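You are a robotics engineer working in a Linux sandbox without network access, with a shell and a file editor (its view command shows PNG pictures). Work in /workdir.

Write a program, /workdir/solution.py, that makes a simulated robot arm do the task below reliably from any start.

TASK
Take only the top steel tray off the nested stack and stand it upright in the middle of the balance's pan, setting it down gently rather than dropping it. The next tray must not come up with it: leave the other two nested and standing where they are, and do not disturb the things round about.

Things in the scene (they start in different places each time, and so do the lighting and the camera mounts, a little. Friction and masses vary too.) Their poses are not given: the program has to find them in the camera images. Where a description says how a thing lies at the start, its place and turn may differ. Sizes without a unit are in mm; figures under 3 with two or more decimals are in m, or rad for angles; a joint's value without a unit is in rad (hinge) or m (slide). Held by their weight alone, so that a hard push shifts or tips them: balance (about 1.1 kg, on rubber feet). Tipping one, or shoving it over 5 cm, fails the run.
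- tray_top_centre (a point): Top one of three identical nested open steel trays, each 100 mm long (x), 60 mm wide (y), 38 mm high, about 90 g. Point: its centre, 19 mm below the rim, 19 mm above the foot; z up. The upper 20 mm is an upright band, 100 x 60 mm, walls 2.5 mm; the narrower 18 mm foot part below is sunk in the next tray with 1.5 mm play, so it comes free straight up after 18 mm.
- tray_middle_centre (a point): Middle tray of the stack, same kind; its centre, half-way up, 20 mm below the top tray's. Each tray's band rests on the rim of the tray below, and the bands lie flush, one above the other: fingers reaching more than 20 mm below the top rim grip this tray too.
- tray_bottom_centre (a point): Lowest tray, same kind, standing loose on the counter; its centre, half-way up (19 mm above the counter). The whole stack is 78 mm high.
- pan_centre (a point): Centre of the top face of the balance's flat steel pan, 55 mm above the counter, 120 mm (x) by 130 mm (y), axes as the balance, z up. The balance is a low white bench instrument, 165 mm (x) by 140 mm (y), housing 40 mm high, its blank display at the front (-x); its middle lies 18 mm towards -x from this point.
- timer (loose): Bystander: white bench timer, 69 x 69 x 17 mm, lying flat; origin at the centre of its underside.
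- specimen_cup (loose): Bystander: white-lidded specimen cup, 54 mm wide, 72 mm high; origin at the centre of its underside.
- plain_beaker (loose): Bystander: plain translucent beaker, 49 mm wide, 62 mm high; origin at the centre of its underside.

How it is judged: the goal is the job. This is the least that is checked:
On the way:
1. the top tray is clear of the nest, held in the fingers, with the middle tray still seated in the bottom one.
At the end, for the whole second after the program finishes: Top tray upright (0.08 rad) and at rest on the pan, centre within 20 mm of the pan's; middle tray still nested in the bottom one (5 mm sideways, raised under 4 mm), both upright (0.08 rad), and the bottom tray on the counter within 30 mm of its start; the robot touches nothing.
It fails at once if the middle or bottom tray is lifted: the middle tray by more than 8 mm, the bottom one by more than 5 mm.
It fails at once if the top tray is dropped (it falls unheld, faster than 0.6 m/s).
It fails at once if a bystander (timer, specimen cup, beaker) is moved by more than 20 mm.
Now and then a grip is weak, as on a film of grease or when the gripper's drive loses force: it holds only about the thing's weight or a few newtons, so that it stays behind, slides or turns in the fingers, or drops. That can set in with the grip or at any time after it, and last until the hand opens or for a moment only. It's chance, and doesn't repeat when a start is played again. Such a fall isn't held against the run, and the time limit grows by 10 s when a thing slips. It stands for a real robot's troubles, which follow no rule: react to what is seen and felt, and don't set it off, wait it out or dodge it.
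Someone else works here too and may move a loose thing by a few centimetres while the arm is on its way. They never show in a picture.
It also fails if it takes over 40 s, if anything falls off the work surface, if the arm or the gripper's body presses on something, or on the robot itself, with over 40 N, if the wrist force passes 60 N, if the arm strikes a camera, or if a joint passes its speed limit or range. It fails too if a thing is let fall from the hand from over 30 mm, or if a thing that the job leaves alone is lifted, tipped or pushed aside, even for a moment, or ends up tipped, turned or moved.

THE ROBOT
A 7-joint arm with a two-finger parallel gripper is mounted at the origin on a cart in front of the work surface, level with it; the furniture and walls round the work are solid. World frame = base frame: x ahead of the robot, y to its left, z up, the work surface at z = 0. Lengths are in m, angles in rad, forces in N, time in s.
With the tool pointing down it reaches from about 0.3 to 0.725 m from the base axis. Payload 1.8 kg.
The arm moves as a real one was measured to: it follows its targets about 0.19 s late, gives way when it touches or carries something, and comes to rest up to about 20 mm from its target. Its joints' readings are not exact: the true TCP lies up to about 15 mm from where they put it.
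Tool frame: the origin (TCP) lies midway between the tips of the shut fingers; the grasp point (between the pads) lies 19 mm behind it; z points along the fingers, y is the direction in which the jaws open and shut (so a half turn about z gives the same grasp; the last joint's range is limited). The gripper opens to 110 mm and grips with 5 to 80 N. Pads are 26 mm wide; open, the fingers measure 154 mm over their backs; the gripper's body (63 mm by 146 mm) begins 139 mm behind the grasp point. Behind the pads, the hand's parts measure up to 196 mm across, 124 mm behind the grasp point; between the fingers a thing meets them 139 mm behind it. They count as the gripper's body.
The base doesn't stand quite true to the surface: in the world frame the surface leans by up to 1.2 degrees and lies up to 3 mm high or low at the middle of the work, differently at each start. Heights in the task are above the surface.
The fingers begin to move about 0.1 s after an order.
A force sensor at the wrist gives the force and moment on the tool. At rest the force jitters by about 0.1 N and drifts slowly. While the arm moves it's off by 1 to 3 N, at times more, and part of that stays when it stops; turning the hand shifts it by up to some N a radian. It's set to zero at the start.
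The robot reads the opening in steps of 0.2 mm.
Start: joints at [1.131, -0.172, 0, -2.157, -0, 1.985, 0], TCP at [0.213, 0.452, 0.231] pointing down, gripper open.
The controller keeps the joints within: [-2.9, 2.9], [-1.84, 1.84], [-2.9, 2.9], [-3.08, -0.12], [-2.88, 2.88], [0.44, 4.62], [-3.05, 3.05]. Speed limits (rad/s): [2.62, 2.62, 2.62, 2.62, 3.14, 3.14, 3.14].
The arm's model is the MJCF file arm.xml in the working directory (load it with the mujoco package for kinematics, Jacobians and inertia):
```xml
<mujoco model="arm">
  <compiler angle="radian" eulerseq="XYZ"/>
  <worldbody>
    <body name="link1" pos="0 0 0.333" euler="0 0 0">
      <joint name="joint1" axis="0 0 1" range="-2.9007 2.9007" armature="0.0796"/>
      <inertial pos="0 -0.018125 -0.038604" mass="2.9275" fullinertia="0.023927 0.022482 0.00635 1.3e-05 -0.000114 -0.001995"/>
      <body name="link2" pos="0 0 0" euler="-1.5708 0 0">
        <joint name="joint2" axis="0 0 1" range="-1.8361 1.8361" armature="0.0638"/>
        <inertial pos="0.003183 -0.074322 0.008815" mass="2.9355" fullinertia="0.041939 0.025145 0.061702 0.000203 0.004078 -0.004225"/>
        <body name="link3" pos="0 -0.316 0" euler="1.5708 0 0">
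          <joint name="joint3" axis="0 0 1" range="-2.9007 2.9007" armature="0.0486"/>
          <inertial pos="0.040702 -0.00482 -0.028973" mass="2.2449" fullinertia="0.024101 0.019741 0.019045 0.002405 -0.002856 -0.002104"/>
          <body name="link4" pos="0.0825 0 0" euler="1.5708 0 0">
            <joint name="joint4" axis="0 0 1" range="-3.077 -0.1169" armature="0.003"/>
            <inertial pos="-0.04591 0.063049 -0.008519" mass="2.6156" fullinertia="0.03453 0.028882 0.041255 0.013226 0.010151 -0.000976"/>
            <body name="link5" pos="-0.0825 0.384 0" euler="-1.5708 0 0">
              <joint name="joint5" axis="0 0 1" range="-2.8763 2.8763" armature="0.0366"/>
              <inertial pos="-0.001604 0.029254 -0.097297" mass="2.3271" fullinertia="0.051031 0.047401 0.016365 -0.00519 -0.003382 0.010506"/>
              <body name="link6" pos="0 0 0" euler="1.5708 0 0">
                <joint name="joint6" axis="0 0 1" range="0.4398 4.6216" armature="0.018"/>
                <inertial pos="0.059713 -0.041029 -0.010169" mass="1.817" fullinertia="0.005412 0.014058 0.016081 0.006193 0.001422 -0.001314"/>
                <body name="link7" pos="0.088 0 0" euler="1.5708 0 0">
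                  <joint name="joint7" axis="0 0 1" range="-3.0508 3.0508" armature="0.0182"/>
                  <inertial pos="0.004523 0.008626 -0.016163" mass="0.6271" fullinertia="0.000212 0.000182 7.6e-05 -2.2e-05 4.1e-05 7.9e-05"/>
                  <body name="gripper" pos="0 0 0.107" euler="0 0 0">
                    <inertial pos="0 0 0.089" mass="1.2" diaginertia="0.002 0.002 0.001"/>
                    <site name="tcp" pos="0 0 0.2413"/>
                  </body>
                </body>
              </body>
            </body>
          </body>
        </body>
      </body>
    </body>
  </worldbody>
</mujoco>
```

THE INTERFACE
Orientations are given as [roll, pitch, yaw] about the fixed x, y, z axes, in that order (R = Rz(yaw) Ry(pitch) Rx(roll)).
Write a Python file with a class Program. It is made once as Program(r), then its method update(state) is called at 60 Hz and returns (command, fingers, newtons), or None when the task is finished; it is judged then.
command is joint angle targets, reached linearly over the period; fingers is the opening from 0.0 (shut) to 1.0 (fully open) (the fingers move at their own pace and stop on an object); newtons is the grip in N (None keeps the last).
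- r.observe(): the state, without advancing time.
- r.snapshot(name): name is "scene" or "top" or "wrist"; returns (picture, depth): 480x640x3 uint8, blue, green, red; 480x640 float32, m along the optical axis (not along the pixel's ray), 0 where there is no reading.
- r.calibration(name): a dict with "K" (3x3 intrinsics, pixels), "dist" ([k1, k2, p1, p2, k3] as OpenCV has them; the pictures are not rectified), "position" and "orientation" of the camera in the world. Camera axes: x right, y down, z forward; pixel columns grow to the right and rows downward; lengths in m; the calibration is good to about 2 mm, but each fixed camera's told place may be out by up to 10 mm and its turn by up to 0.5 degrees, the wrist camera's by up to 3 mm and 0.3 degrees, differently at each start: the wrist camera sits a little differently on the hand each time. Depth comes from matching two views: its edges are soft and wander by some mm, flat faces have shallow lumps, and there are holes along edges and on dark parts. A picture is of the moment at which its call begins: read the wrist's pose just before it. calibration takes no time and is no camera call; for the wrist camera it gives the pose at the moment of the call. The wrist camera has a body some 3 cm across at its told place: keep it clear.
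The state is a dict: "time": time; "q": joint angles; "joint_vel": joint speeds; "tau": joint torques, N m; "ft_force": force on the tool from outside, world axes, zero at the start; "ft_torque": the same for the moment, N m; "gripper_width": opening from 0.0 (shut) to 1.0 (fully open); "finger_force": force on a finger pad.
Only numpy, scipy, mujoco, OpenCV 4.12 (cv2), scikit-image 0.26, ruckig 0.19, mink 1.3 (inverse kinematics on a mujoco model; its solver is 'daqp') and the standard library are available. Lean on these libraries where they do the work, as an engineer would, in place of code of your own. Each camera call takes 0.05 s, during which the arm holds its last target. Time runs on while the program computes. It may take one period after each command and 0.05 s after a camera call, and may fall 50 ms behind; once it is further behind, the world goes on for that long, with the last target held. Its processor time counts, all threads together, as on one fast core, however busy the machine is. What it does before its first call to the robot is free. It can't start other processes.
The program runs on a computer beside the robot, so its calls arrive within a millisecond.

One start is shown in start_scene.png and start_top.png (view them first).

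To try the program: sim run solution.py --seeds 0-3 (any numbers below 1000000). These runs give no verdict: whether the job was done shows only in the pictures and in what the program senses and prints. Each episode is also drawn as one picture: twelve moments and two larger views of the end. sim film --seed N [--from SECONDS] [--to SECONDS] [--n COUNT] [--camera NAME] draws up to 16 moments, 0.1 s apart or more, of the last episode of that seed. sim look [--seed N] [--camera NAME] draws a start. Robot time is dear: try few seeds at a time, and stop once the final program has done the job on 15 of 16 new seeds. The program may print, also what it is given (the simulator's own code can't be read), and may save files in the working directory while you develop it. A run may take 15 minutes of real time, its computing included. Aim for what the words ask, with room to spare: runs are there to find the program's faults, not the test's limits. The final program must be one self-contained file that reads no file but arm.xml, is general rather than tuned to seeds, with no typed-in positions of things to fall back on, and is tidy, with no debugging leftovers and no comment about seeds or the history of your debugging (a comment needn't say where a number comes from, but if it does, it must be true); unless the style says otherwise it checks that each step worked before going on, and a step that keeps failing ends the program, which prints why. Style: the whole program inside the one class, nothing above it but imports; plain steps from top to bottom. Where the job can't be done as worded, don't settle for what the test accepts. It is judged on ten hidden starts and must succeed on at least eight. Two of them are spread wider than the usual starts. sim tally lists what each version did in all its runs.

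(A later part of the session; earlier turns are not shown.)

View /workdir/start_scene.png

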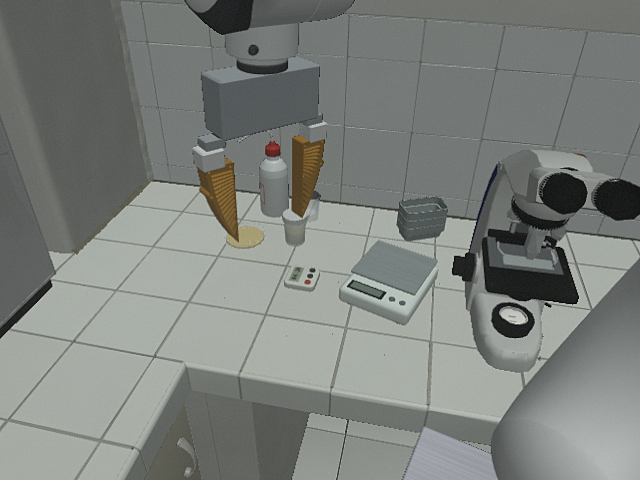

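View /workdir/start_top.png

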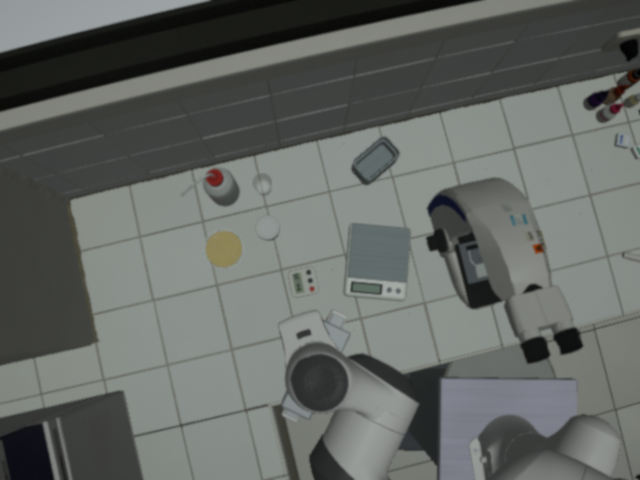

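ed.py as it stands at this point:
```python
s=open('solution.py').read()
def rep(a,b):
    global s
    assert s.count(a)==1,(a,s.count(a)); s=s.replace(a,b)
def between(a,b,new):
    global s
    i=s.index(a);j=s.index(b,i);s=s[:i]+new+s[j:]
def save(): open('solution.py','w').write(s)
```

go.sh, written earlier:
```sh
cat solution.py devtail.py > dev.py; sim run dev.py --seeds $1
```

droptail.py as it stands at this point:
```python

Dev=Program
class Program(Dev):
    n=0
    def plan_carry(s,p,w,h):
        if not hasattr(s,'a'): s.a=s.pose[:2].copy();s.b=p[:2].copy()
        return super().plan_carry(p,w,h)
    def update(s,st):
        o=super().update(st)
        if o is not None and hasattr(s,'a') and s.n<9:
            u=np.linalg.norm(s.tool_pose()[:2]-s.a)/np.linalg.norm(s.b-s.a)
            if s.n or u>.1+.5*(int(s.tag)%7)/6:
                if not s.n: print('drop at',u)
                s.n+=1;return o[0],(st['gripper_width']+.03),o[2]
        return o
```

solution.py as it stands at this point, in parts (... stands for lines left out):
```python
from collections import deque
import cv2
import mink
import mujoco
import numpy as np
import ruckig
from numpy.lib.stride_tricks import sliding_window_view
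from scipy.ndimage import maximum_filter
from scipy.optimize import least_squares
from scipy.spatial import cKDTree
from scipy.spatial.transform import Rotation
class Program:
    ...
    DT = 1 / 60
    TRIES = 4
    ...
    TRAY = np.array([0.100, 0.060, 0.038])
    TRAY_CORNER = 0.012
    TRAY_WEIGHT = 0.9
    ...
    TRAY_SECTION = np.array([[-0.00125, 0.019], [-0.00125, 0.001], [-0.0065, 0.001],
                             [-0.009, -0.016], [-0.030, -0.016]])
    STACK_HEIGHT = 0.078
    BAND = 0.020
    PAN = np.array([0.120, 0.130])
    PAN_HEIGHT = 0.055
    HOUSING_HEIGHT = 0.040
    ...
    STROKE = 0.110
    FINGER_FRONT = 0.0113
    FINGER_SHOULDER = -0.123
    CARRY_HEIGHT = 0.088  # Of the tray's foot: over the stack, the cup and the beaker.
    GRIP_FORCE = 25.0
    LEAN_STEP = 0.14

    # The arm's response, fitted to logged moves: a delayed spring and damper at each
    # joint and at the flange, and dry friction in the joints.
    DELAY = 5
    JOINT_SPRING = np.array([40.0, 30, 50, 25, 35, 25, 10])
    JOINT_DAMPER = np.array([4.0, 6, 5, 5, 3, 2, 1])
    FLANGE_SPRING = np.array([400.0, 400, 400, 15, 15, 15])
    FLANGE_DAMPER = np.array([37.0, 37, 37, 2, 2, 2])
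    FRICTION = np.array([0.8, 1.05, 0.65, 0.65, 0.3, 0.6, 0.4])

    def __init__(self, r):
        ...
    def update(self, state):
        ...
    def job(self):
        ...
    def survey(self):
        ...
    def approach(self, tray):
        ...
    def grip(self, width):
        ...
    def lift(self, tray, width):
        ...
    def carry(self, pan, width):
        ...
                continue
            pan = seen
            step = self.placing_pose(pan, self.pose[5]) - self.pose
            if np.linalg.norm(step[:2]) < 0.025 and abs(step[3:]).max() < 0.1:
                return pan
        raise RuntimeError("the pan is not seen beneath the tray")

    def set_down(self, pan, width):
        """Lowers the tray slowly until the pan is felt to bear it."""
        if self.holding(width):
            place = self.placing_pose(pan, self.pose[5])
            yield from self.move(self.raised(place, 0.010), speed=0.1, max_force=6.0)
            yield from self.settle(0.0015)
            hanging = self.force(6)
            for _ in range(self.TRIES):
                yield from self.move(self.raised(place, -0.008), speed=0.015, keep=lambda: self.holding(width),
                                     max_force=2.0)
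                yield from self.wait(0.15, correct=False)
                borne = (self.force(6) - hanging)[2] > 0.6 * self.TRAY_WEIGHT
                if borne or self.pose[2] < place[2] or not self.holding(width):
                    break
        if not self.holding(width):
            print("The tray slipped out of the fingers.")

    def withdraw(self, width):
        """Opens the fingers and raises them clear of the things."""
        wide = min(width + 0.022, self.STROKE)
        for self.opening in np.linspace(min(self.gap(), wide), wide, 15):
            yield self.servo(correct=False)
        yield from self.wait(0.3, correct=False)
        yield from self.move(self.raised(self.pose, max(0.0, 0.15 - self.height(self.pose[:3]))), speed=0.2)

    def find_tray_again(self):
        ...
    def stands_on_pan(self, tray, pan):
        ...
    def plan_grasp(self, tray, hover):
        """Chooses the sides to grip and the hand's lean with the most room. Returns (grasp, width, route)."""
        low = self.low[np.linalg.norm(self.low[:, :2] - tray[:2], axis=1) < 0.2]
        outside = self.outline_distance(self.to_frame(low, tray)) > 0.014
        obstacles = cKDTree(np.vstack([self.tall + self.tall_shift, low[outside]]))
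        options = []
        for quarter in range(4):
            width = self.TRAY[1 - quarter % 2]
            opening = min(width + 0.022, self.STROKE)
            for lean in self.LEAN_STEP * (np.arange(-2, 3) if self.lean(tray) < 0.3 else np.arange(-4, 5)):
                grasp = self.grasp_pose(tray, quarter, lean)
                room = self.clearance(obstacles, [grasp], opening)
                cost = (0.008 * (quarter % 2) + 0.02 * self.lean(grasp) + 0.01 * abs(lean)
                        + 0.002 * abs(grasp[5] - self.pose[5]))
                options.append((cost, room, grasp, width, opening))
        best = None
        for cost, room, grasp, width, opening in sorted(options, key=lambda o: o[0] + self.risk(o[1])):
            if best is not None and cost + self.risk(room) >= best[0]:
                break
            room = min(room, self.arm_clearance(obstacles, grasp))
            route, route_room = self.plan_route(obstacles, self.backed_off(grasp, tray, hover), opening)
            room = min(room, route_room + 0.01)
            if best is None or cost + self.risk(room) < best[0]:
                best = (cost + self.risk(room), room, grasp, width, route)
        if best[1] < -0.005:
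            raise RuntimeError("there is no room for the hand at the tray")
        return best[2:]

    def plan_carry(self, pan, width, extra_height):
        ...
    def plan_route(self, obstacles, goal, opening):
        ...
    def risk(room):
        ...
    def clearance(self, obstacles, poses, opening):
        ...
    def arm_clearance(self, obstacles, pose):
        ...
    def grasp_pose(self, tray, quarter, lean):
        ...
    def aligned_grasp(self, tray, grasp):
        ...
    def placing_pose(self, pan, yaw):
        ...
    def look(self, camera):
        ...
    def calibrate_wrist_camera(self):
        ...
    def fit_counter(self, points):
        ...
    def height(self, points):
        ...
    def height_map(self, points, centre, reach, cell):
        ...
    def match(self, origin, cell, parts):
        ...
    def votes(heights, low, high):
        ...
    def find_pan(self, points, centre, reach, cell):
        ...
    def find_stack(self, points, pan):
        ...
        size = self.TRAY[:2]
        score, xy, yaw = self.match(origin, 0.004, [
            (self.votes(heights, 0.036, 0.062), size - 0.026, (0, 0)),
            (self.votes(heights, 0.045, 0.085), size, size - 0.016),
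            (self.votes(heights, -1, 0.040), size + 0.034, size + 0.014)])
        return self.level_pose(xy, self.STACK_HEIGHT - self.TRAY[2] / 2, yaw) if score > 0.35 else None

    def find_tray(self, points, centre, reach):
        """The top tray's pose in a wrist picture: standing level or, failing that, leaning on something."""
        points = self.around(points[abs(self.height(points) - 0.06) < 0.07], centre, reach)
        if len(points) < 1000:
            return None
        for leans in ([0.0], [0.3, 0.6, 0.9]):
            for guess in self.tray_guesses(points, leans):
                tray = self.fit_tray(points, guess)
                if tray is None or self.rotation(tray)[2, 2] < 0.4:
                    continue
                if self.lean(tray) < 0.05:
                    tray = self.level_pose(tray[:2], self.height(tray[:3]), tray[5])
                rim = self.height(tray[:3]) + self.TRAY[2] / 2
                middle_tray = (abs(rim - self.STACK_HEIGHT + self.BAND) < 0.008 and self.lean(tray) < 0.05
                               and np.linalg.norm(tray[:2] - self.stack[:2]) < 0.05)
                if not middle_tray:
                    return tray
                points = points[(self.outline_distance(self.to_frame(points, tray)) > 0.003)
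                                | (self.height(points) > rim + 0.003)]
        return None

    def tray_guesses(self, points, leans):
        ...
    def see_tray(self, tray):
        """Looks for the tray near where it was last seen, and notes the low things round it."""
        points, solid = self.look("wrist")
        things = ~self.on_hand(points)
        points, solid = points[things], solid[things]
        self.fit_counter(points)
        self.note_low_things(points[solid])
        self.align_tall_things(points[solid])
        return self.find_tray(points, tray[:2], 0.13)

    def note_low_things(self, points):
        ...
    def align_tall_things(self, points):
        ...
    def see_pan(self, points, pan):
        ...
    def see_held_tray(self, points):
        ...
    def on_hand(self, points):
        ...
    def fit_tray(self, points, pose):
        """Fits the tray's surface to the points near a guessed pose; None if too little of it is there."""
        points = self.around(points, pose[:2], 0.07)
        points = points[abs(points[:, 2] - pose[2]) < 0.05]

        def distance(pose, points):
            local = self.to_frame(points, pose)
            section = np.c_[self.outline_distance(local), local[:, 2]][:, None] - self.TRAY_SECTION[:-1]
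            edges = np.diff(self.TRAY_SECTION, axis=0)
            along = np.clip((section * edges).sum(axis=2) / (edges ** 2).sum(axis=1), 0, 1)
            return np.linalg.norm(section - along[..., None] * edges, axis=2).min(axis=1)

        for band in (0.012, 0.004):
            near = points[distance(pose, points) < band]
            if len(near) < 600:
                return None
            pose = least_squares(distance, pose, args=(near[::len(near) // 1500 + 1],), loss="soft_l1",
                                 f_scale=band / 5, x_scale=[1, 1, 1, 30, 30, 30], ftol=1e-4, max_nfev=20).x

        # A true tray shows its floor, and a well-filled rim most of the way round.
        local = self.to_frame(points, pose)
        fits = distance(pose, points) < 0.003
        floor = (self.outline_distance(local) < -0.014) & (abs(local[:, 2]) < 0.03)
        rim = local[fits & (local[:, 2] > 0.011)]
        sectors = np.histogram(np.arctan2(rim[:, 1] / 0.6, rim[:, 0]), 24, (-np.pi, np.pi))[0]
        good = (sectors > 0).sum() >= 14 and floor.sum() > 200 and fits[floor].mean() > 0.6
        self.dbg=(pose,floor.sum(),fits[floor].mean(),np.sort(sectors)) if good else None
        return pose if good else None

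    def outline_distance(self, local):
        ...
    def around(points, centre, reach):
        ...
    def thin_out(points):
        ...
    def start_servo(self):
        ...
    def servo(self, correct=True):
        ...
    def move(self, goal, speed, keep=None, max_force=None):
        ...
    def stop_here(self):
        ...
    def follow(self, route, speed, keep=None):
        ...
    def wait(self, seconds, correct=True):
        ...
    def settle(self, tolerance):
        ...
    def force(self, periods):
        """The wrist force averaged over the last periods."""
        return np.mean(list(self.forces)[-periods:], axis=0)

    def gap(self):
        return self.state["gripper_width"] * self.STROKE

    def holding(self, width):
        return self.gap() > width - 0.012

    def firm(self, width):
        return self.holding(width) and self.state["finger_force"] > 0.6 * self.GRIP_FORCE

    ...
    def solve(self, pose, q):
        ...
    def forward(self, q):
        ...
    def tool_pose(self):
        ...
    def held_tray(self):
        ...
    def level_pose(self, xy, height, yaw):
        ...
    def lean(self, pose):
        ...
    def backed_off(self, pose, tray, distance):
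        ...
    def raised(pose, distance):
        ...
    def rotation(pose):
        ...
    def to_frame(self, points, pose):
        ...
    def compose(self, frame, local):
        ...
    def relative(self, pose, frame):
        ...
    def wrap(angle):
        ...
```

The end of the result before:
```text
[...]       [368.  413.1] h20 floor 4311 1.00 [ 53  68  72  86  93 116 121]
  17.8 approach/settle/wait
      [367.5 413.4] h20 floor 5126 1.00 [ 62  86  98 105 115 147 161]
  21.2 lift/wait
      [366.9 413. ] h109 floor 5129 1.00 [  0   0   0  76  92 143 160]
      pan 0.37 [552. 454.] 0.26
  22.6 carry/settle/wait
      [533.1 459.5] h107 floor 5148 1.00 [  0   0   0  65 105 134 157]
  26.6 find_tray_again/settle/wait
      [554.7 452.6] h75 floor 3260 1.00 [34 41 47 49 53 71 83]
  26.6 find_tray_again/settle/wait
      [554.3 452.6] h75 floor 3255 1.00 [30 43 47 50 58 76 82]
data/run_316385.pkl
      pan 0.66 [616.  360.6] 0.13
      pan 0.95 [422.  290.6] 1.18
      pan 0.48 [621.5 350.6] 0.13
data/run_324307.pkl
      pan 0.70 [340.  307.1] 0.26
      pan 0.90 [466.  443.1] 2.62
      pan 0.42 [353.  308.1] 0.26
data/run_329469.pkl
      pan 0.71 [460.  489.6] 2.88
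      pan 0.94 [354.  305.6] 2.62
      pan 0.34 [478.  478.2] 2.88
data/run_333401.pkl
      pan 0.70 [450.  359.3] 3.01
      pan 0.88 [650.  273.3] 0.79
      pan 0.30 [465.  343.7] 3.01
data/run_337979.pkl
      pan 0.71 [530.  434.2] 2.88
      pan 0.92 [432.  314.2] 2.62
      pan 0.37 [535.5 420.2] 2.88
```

```bash
cd /workdir; python3 - <<'E'
from ed import *
rep("        self.dbg=(pose,floor.sum(),fits[floor].mean(),np.sort(sectors)) if good else None\n","")
rep("(sectors > 0).sum() >= 14 and floor.sum() > 200 and fits[floor].mean() > 0.6","(sectors >= 15).sum() >= 13 and floor.sum() > 200 and fits[floor].mean() > 0.7")
rep("def find_tray(self, points, centre, reach):","def find_tray(self, points, centre, reach, expected=()):")
rep("for guess in self.tray_guesses(points, leans):","for guess in [*expected, *self.tray_guesses(points, leans)]:")
rep("tray[:2], 0.13)","tray[:2], 0.13, expected=[tray] if self.lean(tray) > 0.05 else [])")
rep("< 0.008 and self.lean(tray) < 0.05\n","< 0.008 and self.lean(tray) < 0.15\n")
rep('''                cost = (0.008 * (quarter % 2) + 0.02 * self.lean(grasp) + 0.01 * abs(lean)
                        + 0.002 * abs(grasp[5] - self.pose[5]))
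''','''                jaws_slope = abs(self.rotation(grasp)[2, 1])
                cost = (0.008 * (quarter % 2) + 0.02 * self.lean(grasp) + 0.01 * abs(lean) + 0.04 * jaws_slope
                        + 0.002 * abs(grasp[5] - self.pose[5]))
''')
between("    def set_down","    def withdraw",'''    def set_down(self, pan, width):
        """Lowers the tray slowly until the pan is felt to bear it."""
        if not self.holding(width):
            print("The tray slipped out of the fingers.")
            return
        place = self.placing_pose(pan, self.pose[5])
        yield from self.move(self.raised(place, 0.010), speed=0.1, max_force=6.0)
        yield from self.settle(0.0015)
        hanging = self.force(6)
        for _ in range(self.TRIES):
            yield from self.move(self.raised(place, -0.008), speed=0.015, keep=lambda: self.holding(width),
                                 max_force=2.0)
            yield from self.wait(0.15, correct=False)
            if (self.force(6) - hanging)[2] > 0.6 * self.TRAY_WEIGHT:
                return
            if self.pose[2] < place[2] or not self.holding(width):
                print("The tray slid in the fingers as it was set down.")
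                return
        raise RuntimeError("the tray cannot be lowered onto the pan")

''')
save()
E
cat solution.py devtail.py droptail.py | sed 's/u>.1+.5\*(int(s.tag)%7)\/6/u>.1/' > devdrop.py; sim run devdrop.py --seeds 26; sed -n 50,300p solution.py; awk 'length>120' solution.py
```

```text
seed 26: ran (25.14 s, 1.24 s of it while the program computed)
  peaks (forces smoothed over 0.04 s; joint_speed as a share of its limit): {'wrist_N': 2.3, 'joint_speed': 0.33}
  printed:
    drop at 0.10523201301797587
    The tray slipped out of the fingers.
    The tray does not stand in the middle of the pan: taking it again.
    The tray stands upright 2 mm from the middle of the pan.
    tag 292556
seed 26 drawn, picture: /workdir/pics/film_26_26.png
1 run
    JOINT_DAMPER = np.array([4.0, 6, 5, 5, 3, 2, 1])
    FLANGE_SPRING = np.array([400.0, 400, 400, 15, 15, 15])
    FLANGE_DAMPER = np.array([37.0, 37, 37, 2, 2, 2])
    FRICTION = np.array([0.8, 1.05, 0.65, 0.65, 0.3, 0.6, 0.4])

    def __init__(self, r):
        cv2.setNumThreads(1)
        self.robot = r
        self.model = mujoco.MjModel.from_xml_path("arm.xml")
        self.data = mujoco.MjData(self.model)
        self.configuration = mink.Configuration(self.model)
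        self.tool_task = mink.FrameTask("tcp", "site", 1.0, 1.0)
        self.elbow_task = mink.PostureTask(self.model, [0, 0, 0.03, 0, 0, 0, 0])
        self.elbow_task.set_target(np.zeros(7))
        self.rays = {}
        self.camera_shift = np.zeros(3)
        self.opening = self.STROKE
        self.grip_depth = 0.014
        self.most_weight = 1.9 * self.TRAY_WEIGHT
        self.forces = deque(maxlen=12)
        self.steps = self.job()

    def update(self, state):
        self.state = state
        self.forces.append(state["ft_force"])
        try:
            command = next(self.steps)
        except StopIteration:
            return None
        except RuntimeError as reason:
            print(f"Stopped at {state['time']:.1f} s: {reason}")
            return None
        return command, self.opening / self.STROKE, self.GRIP_FORCE

    # ------------------------------------------------------------------ the job

    def job(self):
        self.start_servo()
        self.calibrate_wrist_camera()
        tray, pan = yield from self.survey()

        for _ in range(self.TRIES):
            tray, width = yield from self.approach(tray)
            if (yield from self.grip(width)) and (yield from self.lift(tray, width)):
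                pan = yield from self.carry(pan, width)
                yield from self.set_down(pan, width)
            yield from self.withdraw(width)
            tray = yield from self.find_tray_again()
            if self.stands_on_pan(tray, pan):
                return
            print("The tray does not stand in the middle of the pan: taking it again.")
        raise RuntimeError(f"the tray is not on the pan after {self.TRIES} tries")

    def survey(self):
        """Swings the hand out of the top camera's view; finds the stack, the pan and the obstacles."""
        aside = self.pose.copy()
        aside[:3] = Rotation.from_euler("z", 0.3).apply(aside[:3])
        aside[5] += 0.3
        yield from self.move(aside, speed=0.35)
        yield from self.wait(0.15)
        for _ in range(self.TRIES):
            points, solid = self.look("top")
            ahead = (points[:, 0] > 0.17) & (np.hypot(points[:, 0], points[:, 1]) < 1.0)
            ahead &= np.hypot(*(points[:, :2] - aside[:2]).T) > 0.16
            points, solid = points[ahead], solid[ahead]
            self.fit_counter(points)
            pan = self.find_pan(points, np.zeros(2), 0.85, cell=0.004)
            tray = None if pan is None else self.find_stack(points, pan)
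            if tray is not None:
                self.stack = tray
                self.tall = self.thin_out(points[solid & (self.height(points) > 0.1)])
                self.tall_shift = np.zeros(3)
                self.note_low_things(points[solid])
                return tray, pan
            yield from self.wait(0.2)
        raise RuntimeError("the top camera does not show the stack and the balance")

    def approach(self, tray):
        """Brings the open fingers round the tray's band, looking afresh before every stage."""
        heights = (0.075, 0.026, 0.0)
        stage = 0
        grasp, width, route = self.plan_grasp(tray, heights[0])
        for _ in range(4 * self.TRIES):
            if stage == 0:
                yield from self.follow(route, speed=0.3)
            else:
                self.opening = min(width + 0.022, self.STROKE)
                free = yield from self.move(self.backed_off(grasp, tray, heights[stage]),
                                            speed=0.12 if stage == 1 else 0.04, max_force=6.0)
                if not free:
                    print("The fingers met something on the way down: backing off.")
                    stage = 0
                    yield from self.move(self.raised(self.pose, 0.05), speed=0.1)
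            yield from self.settle((0.004, 0.002, 0.0008)[stage])

            seen = self.see_tray(tray)
            if seen is None:
                yield from self.withdraw(width)
                seen, stage = (yield from self.find_tray_again()), -1
            moved = np.linalg.norm(seen[:2] - tray[:2])
            tray = seen
            if (abs(self.height(tray[:3]) + self.TRAY[2] / 2 - self.STACK_HEIGHT) < 0.006
                    and self.lean(tray) < 0.05):
                self.stack = tray

            if stage <= 0 or moved > 0.008:
                if stage == 2:
                    yield from self.move(self.raised(self.pose, 0.04), speed=0.1)
                grasp, width, route = self.plan_grasp(tray, heights[0])
                near = np.linalg.norm(route[-1][:3] - self.pose[:3]) < 0.03
                stage = 1 if near and abs(route[-1][3:] - self.pose[3:]).max() < 0.2 else 0
                continue
            grasp = self.aligned_grasp(tray, grasp)
            miss = self.rotation(grasp).T @ (self.tool_pose()[:3] - grasp[:3])
            if stage == 2 and np.all(abs(miss) < [0.004, 0.002, 0.002]):
                return tray, width
            stage = 2
        raise RuntimeError("the fingers cannot be brought round the tray")

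    def grip(self, width):
        """Closes gently; true if the fingers stop at the tray's width and press as ordered."""
        for self.opening in np.linspace(self.opening, width + 0.004, 18):
            yield self.servo(correct=False)
        self.unloaded = self.force(12)
        for self.opening in np.linspace(self.opening, width - 0.004, 8):
            yield self.servo(correct=False)
        self.opening = 0.0
        yield from self.wait(0.35, correct=False)
        gripped = abs(self.gap() - width) < 0.006 and self.firm(width)
        if not gripped:
            print(f"Poor grip: {self.gap() * 1000:.0f} mm wide, {self.state['finger_force']:.0f} N.")
        return gripped

    def lift(self, tray, width):
        """Draws the tray straight out of the nest; true if it is alone in a firm grip, clear of the nest."""
        start = self.pose.copy()
        self.in_hand = self.relative(tray, self.tool_pose())

        # The first few millimetres tell by weight whether the next tray is coming too.
        yield from self.move(self.backed_off(start, tray, 0.004), speed=0.02)
        yield from self.wait(0.35)
        weight = (self.unloaded - self.force(12))[2]
        if weight > self.most_weight:
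            print(f"The load is {weight:.1f} N, heavy for one tray: gripping higher up.")
            self.grip_depth = 0.011
            self.most_weight = 2.4 * self.TRAY_WEIGHT
            yield from self.move(start, speed=0.02, max_force=5.0)
            return False

        clear = self.backed_off(start, tray, self.BAND + 0.002)
        lowest = self.height(tray[:3]) - abs(self.rotation(tray)[2]) @ self.TRAY / 2
        high = self.raised(clear, max(self.CARRY_HEIGHT - lowest - (clear - start)[2], 0.01))
        for goal, speed in ((clear, 0.03), (high, 0.12)):
            if self.firm(width):
                yield from self.move(goal, speed, keep=lambda: self.firm(width))
        yield from self.wait(0.15)
        if self.firm(width) and self.see_held_tray(self.look("wrist")[0]):
            if self.in_hand[2] < self.TRAY[2] / 2 - 0.007:
                return True
        if self.holding(width):
            print("The grip is weak or the tray has slid: putting it back.")
            yield from self.move(start, speed=0.05, keep=lambda: self.holding(width), max_force=4.0)
        else:
            print("The tray did not come up with the fingers.")
        return False

    def carry(self, pan, width):
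        """Carries the tray until a fresh look shows the pan beneath it; returns the pan's pose."""
        extra_height = 0.0
        for _ in range(self.TRIES):
            yield from self.follow(self.plan_carry(pan, width, extra_height), speed=0.2,
                                   keep=lambda: self.holding(width))
            yield from self.settle(0.003)
            if not self.holding(width):
                return pan
            points = self.look("wrist")[0]
            self.see_held_tray(points)
            seen = self.see_pan(points, pan)
            if seen is None:
                extra_height += 0.03
                continue
            pan = seen
            step = self.placing_pose(pan, self.pose[5]) - self.pose
            if np.linalg.norm(step[:2]) < 0.025 and abs(step[3:]).max() < 0.1:
                return pan
        raise RuntimeError("the pan is not seen beneath the tray")

    def set_down(self, pan, width):
        """Lowers the tray slowly until the pan is felt to bear it."""
        if not self.holding(width):
            print("The tray slipped out of the fingers.")
            return
        place = self.placing_pose(pan, self.pose[5])
        yield from self.move(self.raised(place, 0.010), speed=0.1, max_force=6.0)
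        yield from self.settle(0.0015)
        hanging = self.force(6)
        for _ in range(self.TRIES):
            yield from self.move(self.raised(place, -0.008), speed=0.015, keep=lambda: self.holding(width),
                                 max_force=2.0)
            yield from self.wait(0.15, correct=False)
            if (self.force(6) - hanging)[2] > 0.6 * self.TRAY_WEIGHT:
                return
            if self.pose[2] < place[2] or not self.holding(width):
                print("The tray slid in the fingers as it was set down.")
                return
        raise RuntimeError("the tray cannot be lowered onto the pan")

    def withdraw(self, width):
        """Opens the fingers and raises them clear of the things."""
        wide = min(width + 0.022, self.STROKE)
        for self.opening in np.linspace(min(self.gap(), wide), wide, 15):
            yield self.servo(correct=False)
        yield from self.wait(0.3, correct=False)
        yield from self.move(self.raised(self.pose, max(0.0, 0.15 - self.height(self.pose[:3]))), speed=0.2)

    def find_tray_again(self):
        """Looks for the top tray wherever it is now, from higher up each time it is not seen."""
        for rise in (0.0, 0.05, 0.05):
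            yield from self.move(self.raised(self.pose, rise), speed=0.2)
            yield from self.settle(0.004)
            points = self.look("wrist")[0]
            self.fit_counter(points)
            tray = self.find_tray(points[~self.on_hand(points)], self.pose[:2], 0.22)
            if tray is not None:
                return tray
        raise RuntimeError("the top tray is not seen open side up")

    def stands_on_pan(self, tray, pan):
        if abs(self.height(tray[:3]) - self.TRAY[2] / 2 - self.PAN_HEIGHT) > 0.008 or self.lean(tray) > 0.06:
            return False
        points = self.look("wrist")[0]
        seen = self.see_pan(points[self.outline_distance(self.to_frame(points, tray)) > 0], pan)
        offset = np.linalg.norm(tray[:2] - (pan if seen is None else seen)[:2])
        print(f"The tray stands upright {offset * 1000:.0f} mm from the middle of the pan.")
        return offset < 0.012

    # ------------------------------------------------------------------ planning

    def plan_grasp(self, tray, hover):
        """Chooses the sides to grip and the hand's lean with the most room. Returns (grasp, width, route)."""
        low = self.low[np.linalg.norm(self.low[:, :2] - tray[:2], axis=1) < 0.2]
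        outside = self.outline_distance(self.to_frame(low, tray)) > 0.014
        obstacles = cKDTree(np.vstack([self.tall + self.tall_shift, low[outside]]))
        options = []
        for quarter in range(4):
            width = self.TRAY[1 - quarter % 2]
            opening = min(width + 0.022, self.STROKE)
            for lean in self.LEAN_STEP * (np.arange(-2, 3) if self.lean(tray) < 0.3 else np.arange(-4, 5)):
                grasp = self.grasp_pose(tray, quarter, lean)
                room = self.clearance(obstacles, [grasp], opening)
                jaws_slope = abs(self.rotation(grasp)[2, 1])
```

```bash
cd /workdir; python3 - <<'E'
from ed import *
rep('''            if stage == 0:
                yield from self.follow(route, speed=0.3)
            else:
                self.opening = min(width + 0.022, self.STROKE)
''','''            self.opening = self.open_for(width)
            if stage == 0:
                yield from self.follow(route, speed=0.3)
            else:
''')
import ed
ed.s=ed.s.replace("min(width + 0.022, self.STROKE)","self.open_for(width)")
rep('''    def holding(self''','''    def open_for(self, width):
        return min(width + 0.022, self.STROKE)

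    def holding(self''')
save()
E
sim run solution.py --seeds 100-107
```

```text
seed 100: ran (14.42 s, 0.12 s of it while the program computed)
  peaks (forces smoothed over 0.04 s; joint_speed as a share of its limit): {'wrist_N': 2.28, 'joint_speed': 0.25}
  printed:
    The tray stands upright 1 mm from the middle of the pan.
seed 101: ran (15.49 s, 0.23 s of it while the program computed)
  peaks (forces smoothed over 0.04 s; joint_speed as a share of its limit): {'wrist_N': 3.23, 'joint_speed': 0.47}
  printed:
    The tray stands upright 2 mm from the middle of the pan.
seed 102: ran (15.51 s, 0.41 s of it while the program computed)
  peaks (forces smoothed over 0.04 s; joint_speed as a share of its limit): {'wrist_N': 2.2, 'joint_speed': 0.45}; upsets: ['balance was moved 26 mm at 3.0 s']
  printed:
    The tray stands upright 1 mm from the middle of the pan.
seed 103: ran (16.15 s, 0.3 s of it while the program computed)
  peaks (forces smoothed over 0.04 s; joint_speed as a share of its limit): {'wrist_N': 2.76, 'joint_speed': 0.24}; upsets: ['balance was moved 18 mm at 2.2 s']
  printed:
    The tray stands upright 1 mm from the middle of the pan.
seed 104: ran (14.8 s, 0.4 s of it while the program computed)
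  peaks (forces smoothed over 0.04 s; joint_speed as a share of its limit): {'wrist_N': 2.25, 'joint_speed': 0.4}
  printed:
    The tray stands upright 1 mm from the middle of the pan.
seed 105: ran (15.32 s, 0.29 s of it while the program computed)
  peaks (forces smoothed over 0.04 s; joint_speed as a share of its limit): {'wrist_N': 2.12, 'joint_speed': 0.32}; upsets: ['balance was moved 29 mm at 4.8 s']
  printed:
    The tray stands upright 1 mm from the middle of the pan.
seed 106: ran (15.16 s, 0.36 s of it while the program computed)
  peaks (forces smoothed over 0.04 s; joint_speed as a share of its limit): {'wrist_N': 2.35, 'joint_speed': 0.28}
  printed:
    The tray stands upright 1 mm from the middle of the pan.
seed 107: ran (14.5 s, 0.1 s of it while the program computed)
  peaks (forces smoothed over 0.04 s; joint_speed as a share of its limit): {'wrist_N': 2.39, 'joint_speed': 0.4}
  printed:
    The tray stands upright 2 mm from the middle of the pan.
seed 100 drawn, picture: /workdir/pics/film_34_100.png
seed 101 drawn, picture: /workdir/pics/film_34_101.png
seed 102 drawn, picture: /workdir/pics/film_34_102.png
seed 103 drawn, picture: /workdir/pics/film_34_103.png
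seed 104 drawn, picture: /workdir/pics/film_34_104.png
seed 105 drawn, picture: /workdir/pics/film_34_105.png
seed 106 drawn, picture: /workdir/pics/film_34_106.png
seed 107 drawn, picture: /workdir/pics/film_34_107.png
8 run
```

```bash
cd /workdir; sim run solution.py --seeds 108-115 | grep -v drawn; python3 -c "
import cv2,glob,numpy as np
for nm,rg in (('a',range(100,108)),('b',range(108,116))):
    I=[cv2.putText(cv2.resize(cv2.imread(glob.glob('pics/film_*_%d.png'%k)[0])[675:],None,fx=.8,fy=.8),str(k),(10,50),0,1,(0,0,255),2) for k in rg]
    cv2.imwrite('pics/%s.png'%nm,np.vstack([np.hstack(I[k:k+2]) for k in range(0,8,2)]))"; sim tally
```

View /workdir/pics/a.png

View /workdir/pics/b.png

```text
seed 108: ran (15.27 s, 0.23 s of it while the program computed)
  peaks (forces smoothed over 0.04 s; joint_speed as a share of its limit): {'wrist_N': 2.74, 'joint_speed': 0.62}; upsets: ['balance was moved 27 mm at 2.8 s']
  printed:
    The tray stands upright 0 mm from the middle of the pan.
seed 109: ran (15.33 s, 0.22 s of it while the program computed)
  peaks (forces smoothed over 0.04 s; joint_speed as a share of its limit): {'wrist_N': 2.52, 'joint_speed': 0.49}
  printed:
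    The tray stands upright 1 mm from the middle of the pan.
seed 110: ran (15.82 s, 0.23 s of it while the program computed)
  peaks (forces smoothed over 0.04 s; joint_speed as a share of its limit): {'wrist_N': 2.86, 'joint_speed': 0.41}
  printed:
    The tray stands upright 2 mm from the middle of the pan.
seed 111: ran (14.55 s, 0.3 s of it while the program computed)
  peaks (forces smoothed over 0.04 s; joint_speed as a share of its limit): {'wrist_N': 2.03, 'joint_speed': 0.29}
  printed:
    The tray stands upright 1 mm from the middle of the pan.
seed 112: ran (19.67 s, 0.11 s of it while the program computed)
  peaks (forces smoothed over 0.04 s; joint_speed as a share of its limit): {'wrist_N': 2.43, 'joint_speed': 0.39}
  printed:
    Poor grip: 58 mm wide, 11 N.
    The tray does not stand in the middle of the pan: taking it again.
    The tray stands upright 2 mm from the middle of the pan.
seed 113: ran (14.02 s, 0.1 s of it while the program computed)
  peaks (forces smoothed over 0.04 s; joint_speed as a share of its limit): {'wrist_N': 2.32, 'joint_speed': 0.37}
  printed:
    The tray stands upright 0 mm from the middle of the pan.
seed 114: ran (16.12 s, 0.18 s of it while the program computed)
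  peaks (forces smoothed over 0.04 s; joint_speed as a share of its limit): {'wrist_N': 2.05, 'joint_speed': 0.3}
  printed:
    The tray stands upright 1 mm from the middle of the pan.
seed 115: ran (15.12 s, 0.16 s of it while the program computed)
  peaks (forces smoothed over 0.04 s; joint_speed as a share of its limit): {'wrist_N': 2.36, 'joint_speed': 0.42}
  printed:
    The tray stands upright 2 mm from the middle of the pan.
8 run
version 1, cap.py: 6 runs, on seeds 0-5; peak wrist force 0 N, highest fall 0 mm, largest shift of a thing to be left alone 0 mm
version 2, exp.py: 1 runs, on seeds 0; peak wrist force 3 N, highest fall 0 mm, largest shift of a thing to be left alone 0 mm
version 3, dev.py: 1 runs, on seeds 0; peak wrist force 2 N, highest fall 0 mm, largest shift of a thing to be left alone 0 mm
version 4, dev.py: 8 runs, on seeds 1-5,7,12,16; peak wrist force 3 N, highest fall 0 mm, largest shift of a thing to be left alone 0 mm
version 5, devlong.py: 1 runs, on seeds 20; peak wrist force 2 N, highest fall 0 mm, largest shift of a thing to be left alone 0 mm
version 6, devdrop.py: 5 runs, on seeds 21-25; peak wrist force 3 N, highest fall 66 mm, largest shift of a thing to be left alone 2 mm
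version 7, devdrop.py: 3 runs, on seeds 23,26-27; peak wrist force 5 N, highest fall 19 mm, largest shift of a thing to be left alone 10 mm
version 8, devdrop.py: 1 runs, on seeds 26; peak wrist force 2 N, highest fall 16 mm, largest shift of a thing to be left alone 13 mm
version 9, solution.py as it stands: 16 runs, on seeds 100-115; peak wrist force 3 N, highest fall 0 mm, largest shift of a thing to be left alone 0 mm
```

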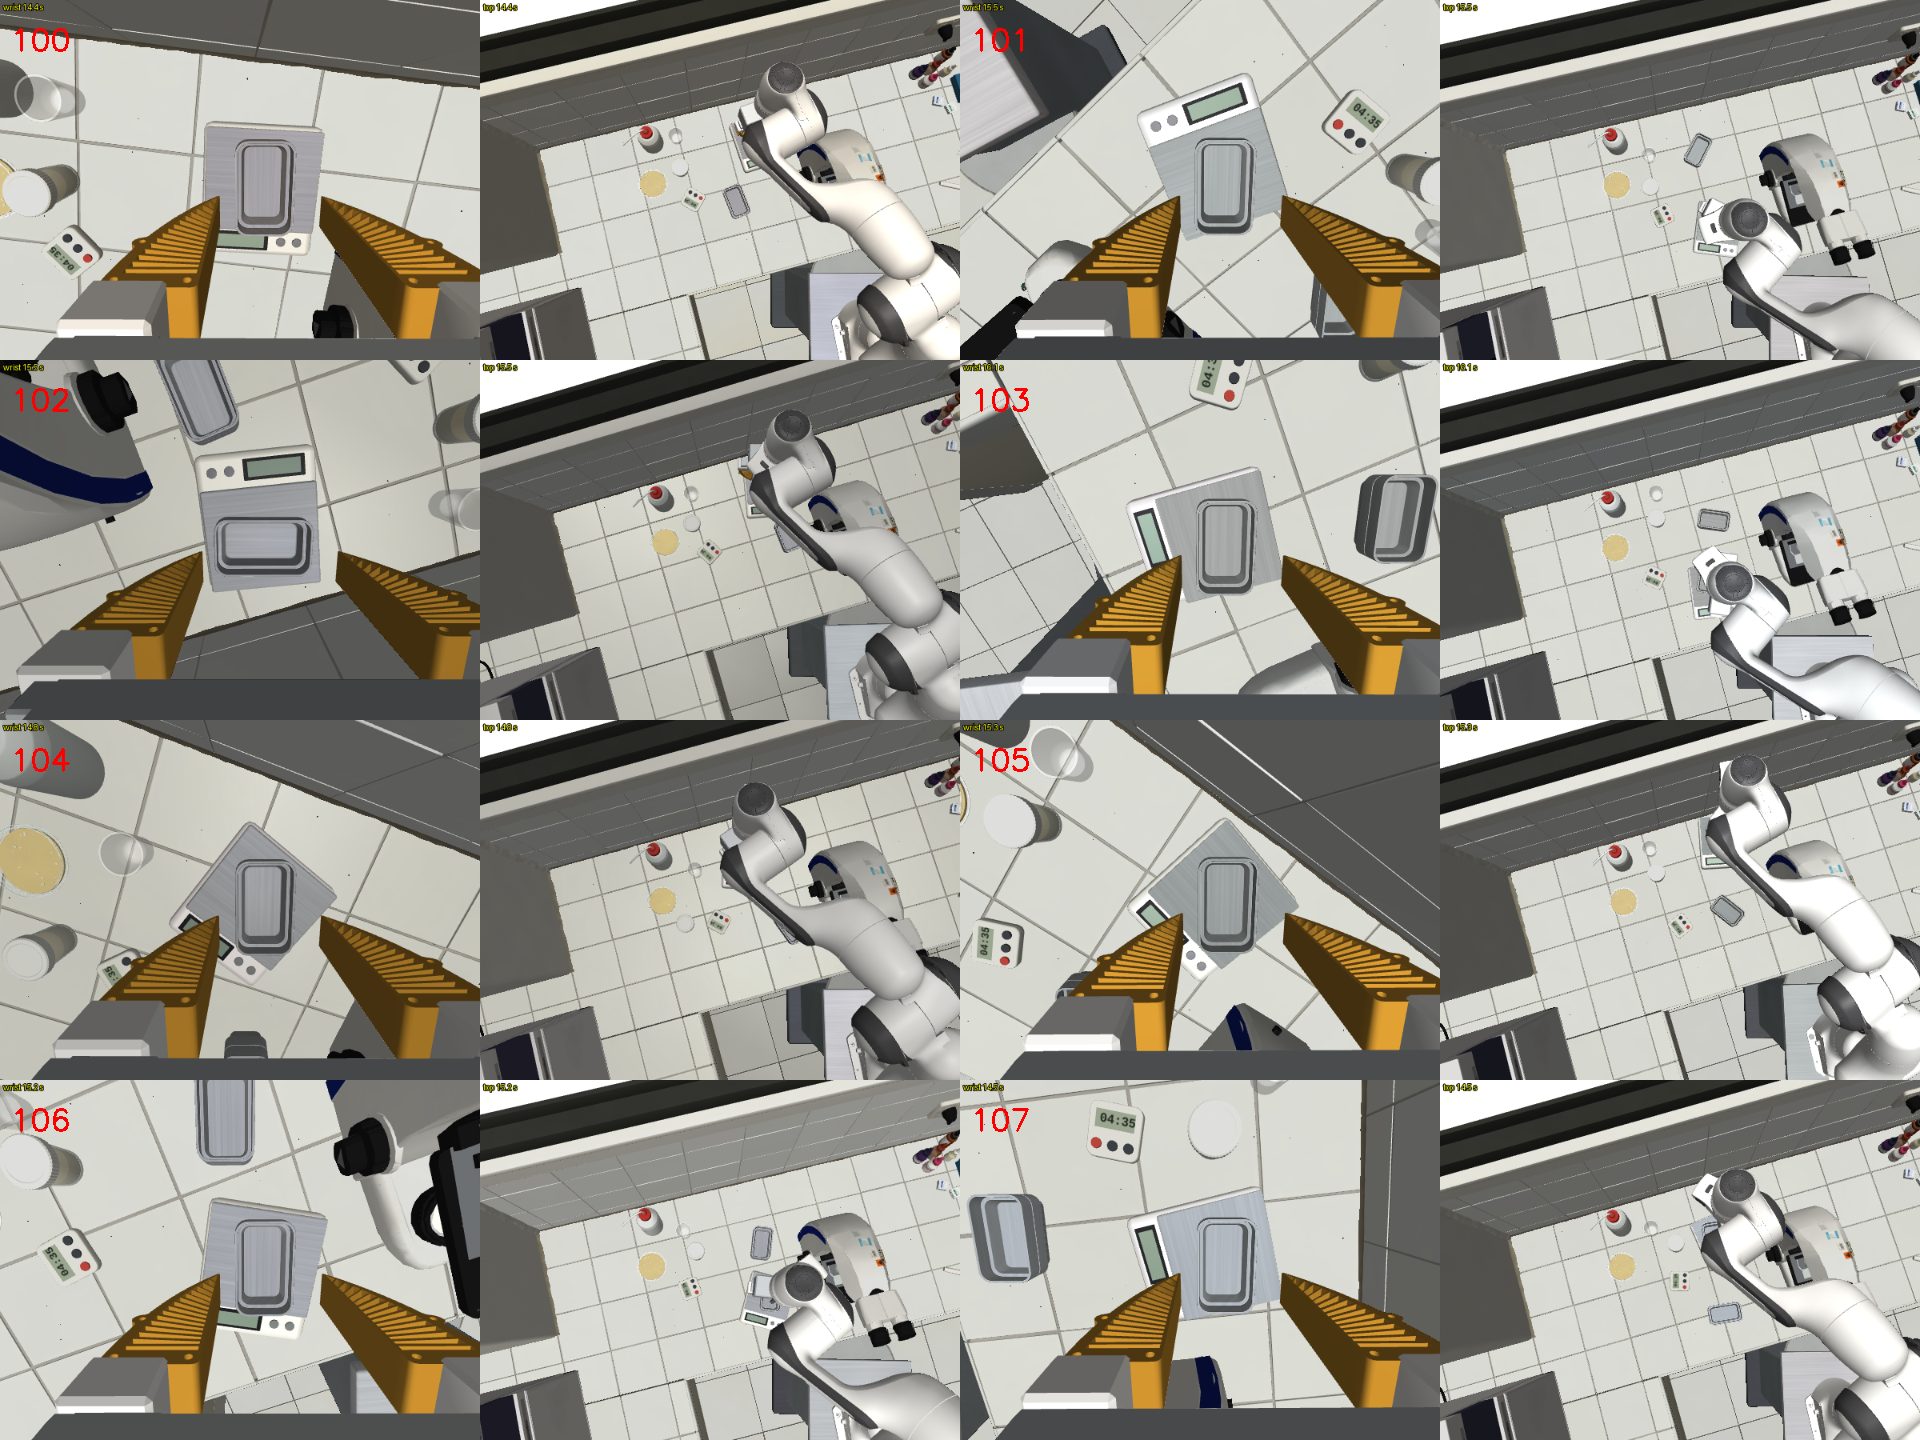

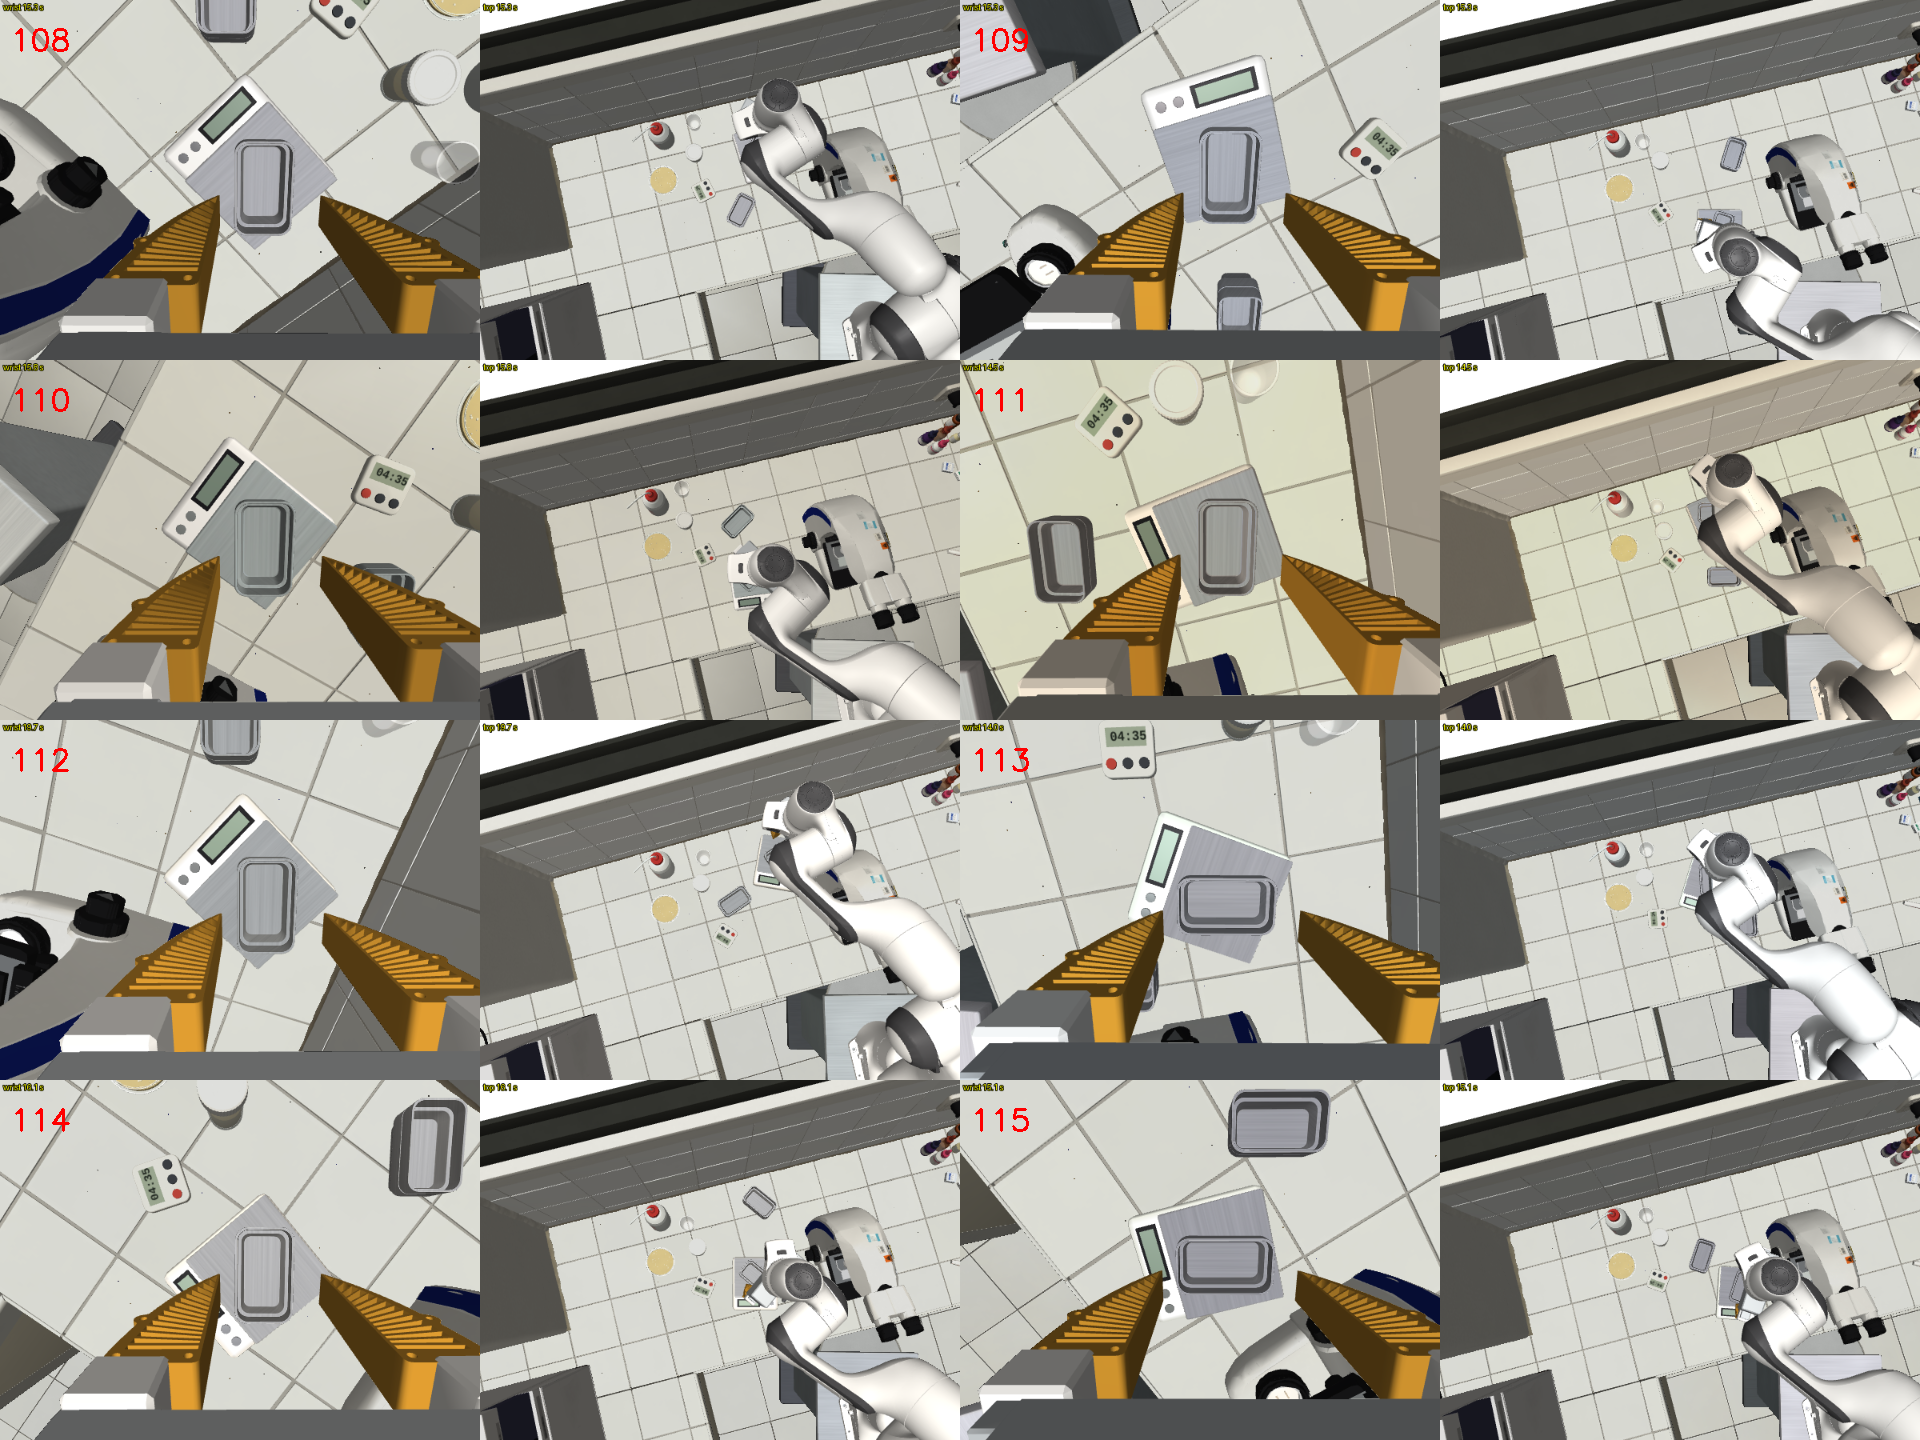

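```bash
cd /workdir; cp solution.py /tmp/tested.py; python3 - <<'E'
from ed import *
rep("""    # The arm's response, fitted to logged moves: a delayed spring and damper at each
    # joint and at the flange, and dry friction in the joints.
""","""    # Model of the arm's response: a delayed spring and damper at each joint and at
    # the flange, and dry friction in the joints.
""")
save()
import ast;print('same code:',ast.dump(ast.parse(open('solution.py').read()))==ast.dump(ast.parse(open('/tmp/tested.py').read())))
E
grep -n -i -E "seed|dbg|debug|pickle|open\(" solution.py; mkdir -p dev; for f in *.py go.sh data; do [ $f != solution.py ] && mv $f dev/; done; rm -rf __pycache__; sim run solution.py --seeds 116; ls
```

```text
same code: True
seed 116: ran (14.67 s, 0.25 s of it while the program computed)
  peaks (forces smoothed over 0.04 s; joint_speed as a share of its limit): {'wrist_N': 2.51, 'joint_speed': 0.27}
  printed:
    The tray stands upright 1 mm from the middle of the pan.
seed 116 drawn, picture: /workdir/pics/film_43_116.png
1 run
arm.xml
dev
pics
solution.py
start_scene.png
start_top.png
```

View /workdir/pics/film_43_116.png

```bash
cd /workdir; diff /tmp/tested.py solution.py; sim tally | tail -2
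```

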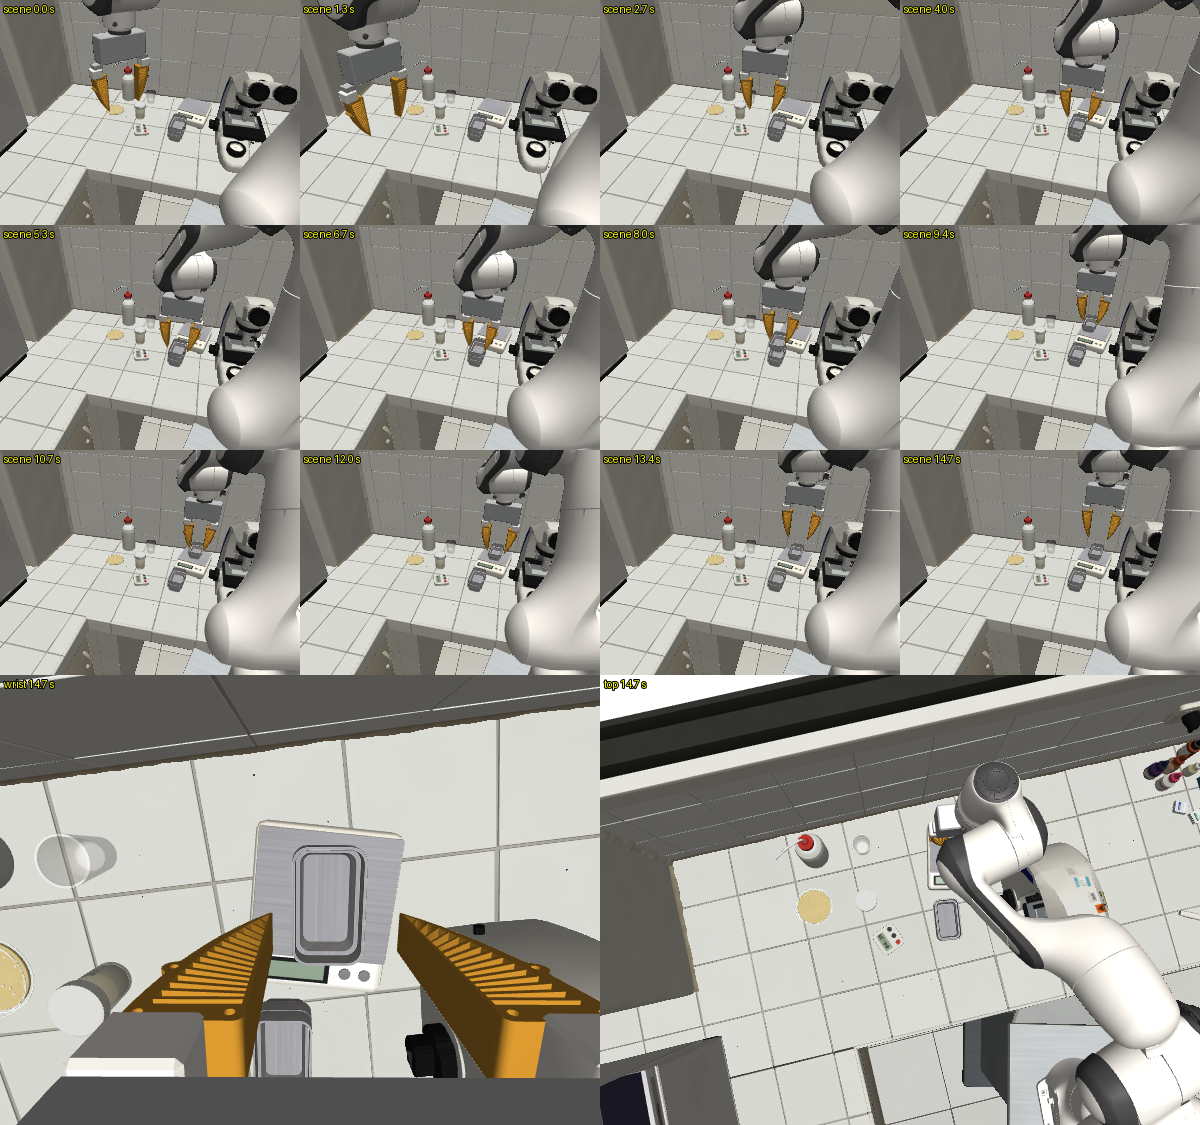

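```text
46,47c46,47
<     # The arm's response, fitted to logged moves: a delayed spring and damper at each
<     # joint and at the flange, and dry friction in the joints.
---
>     # Model of the arm's response: a delayed spring and damper at each joint and at
>     # the flange, and dry friction in the joints.
version 9, solution.py: 16 runs, on seeds 100-115; peak wrist force 3 N, highest fall 0 mm, largest shift of a thing to be left alone 0 mm
version 10, solution.py as it stands: 1 runs, on seeds 116; peak wrist force 2 N, highest fall 0 mm, largest shift of a thing to be left alone 0 mm
```

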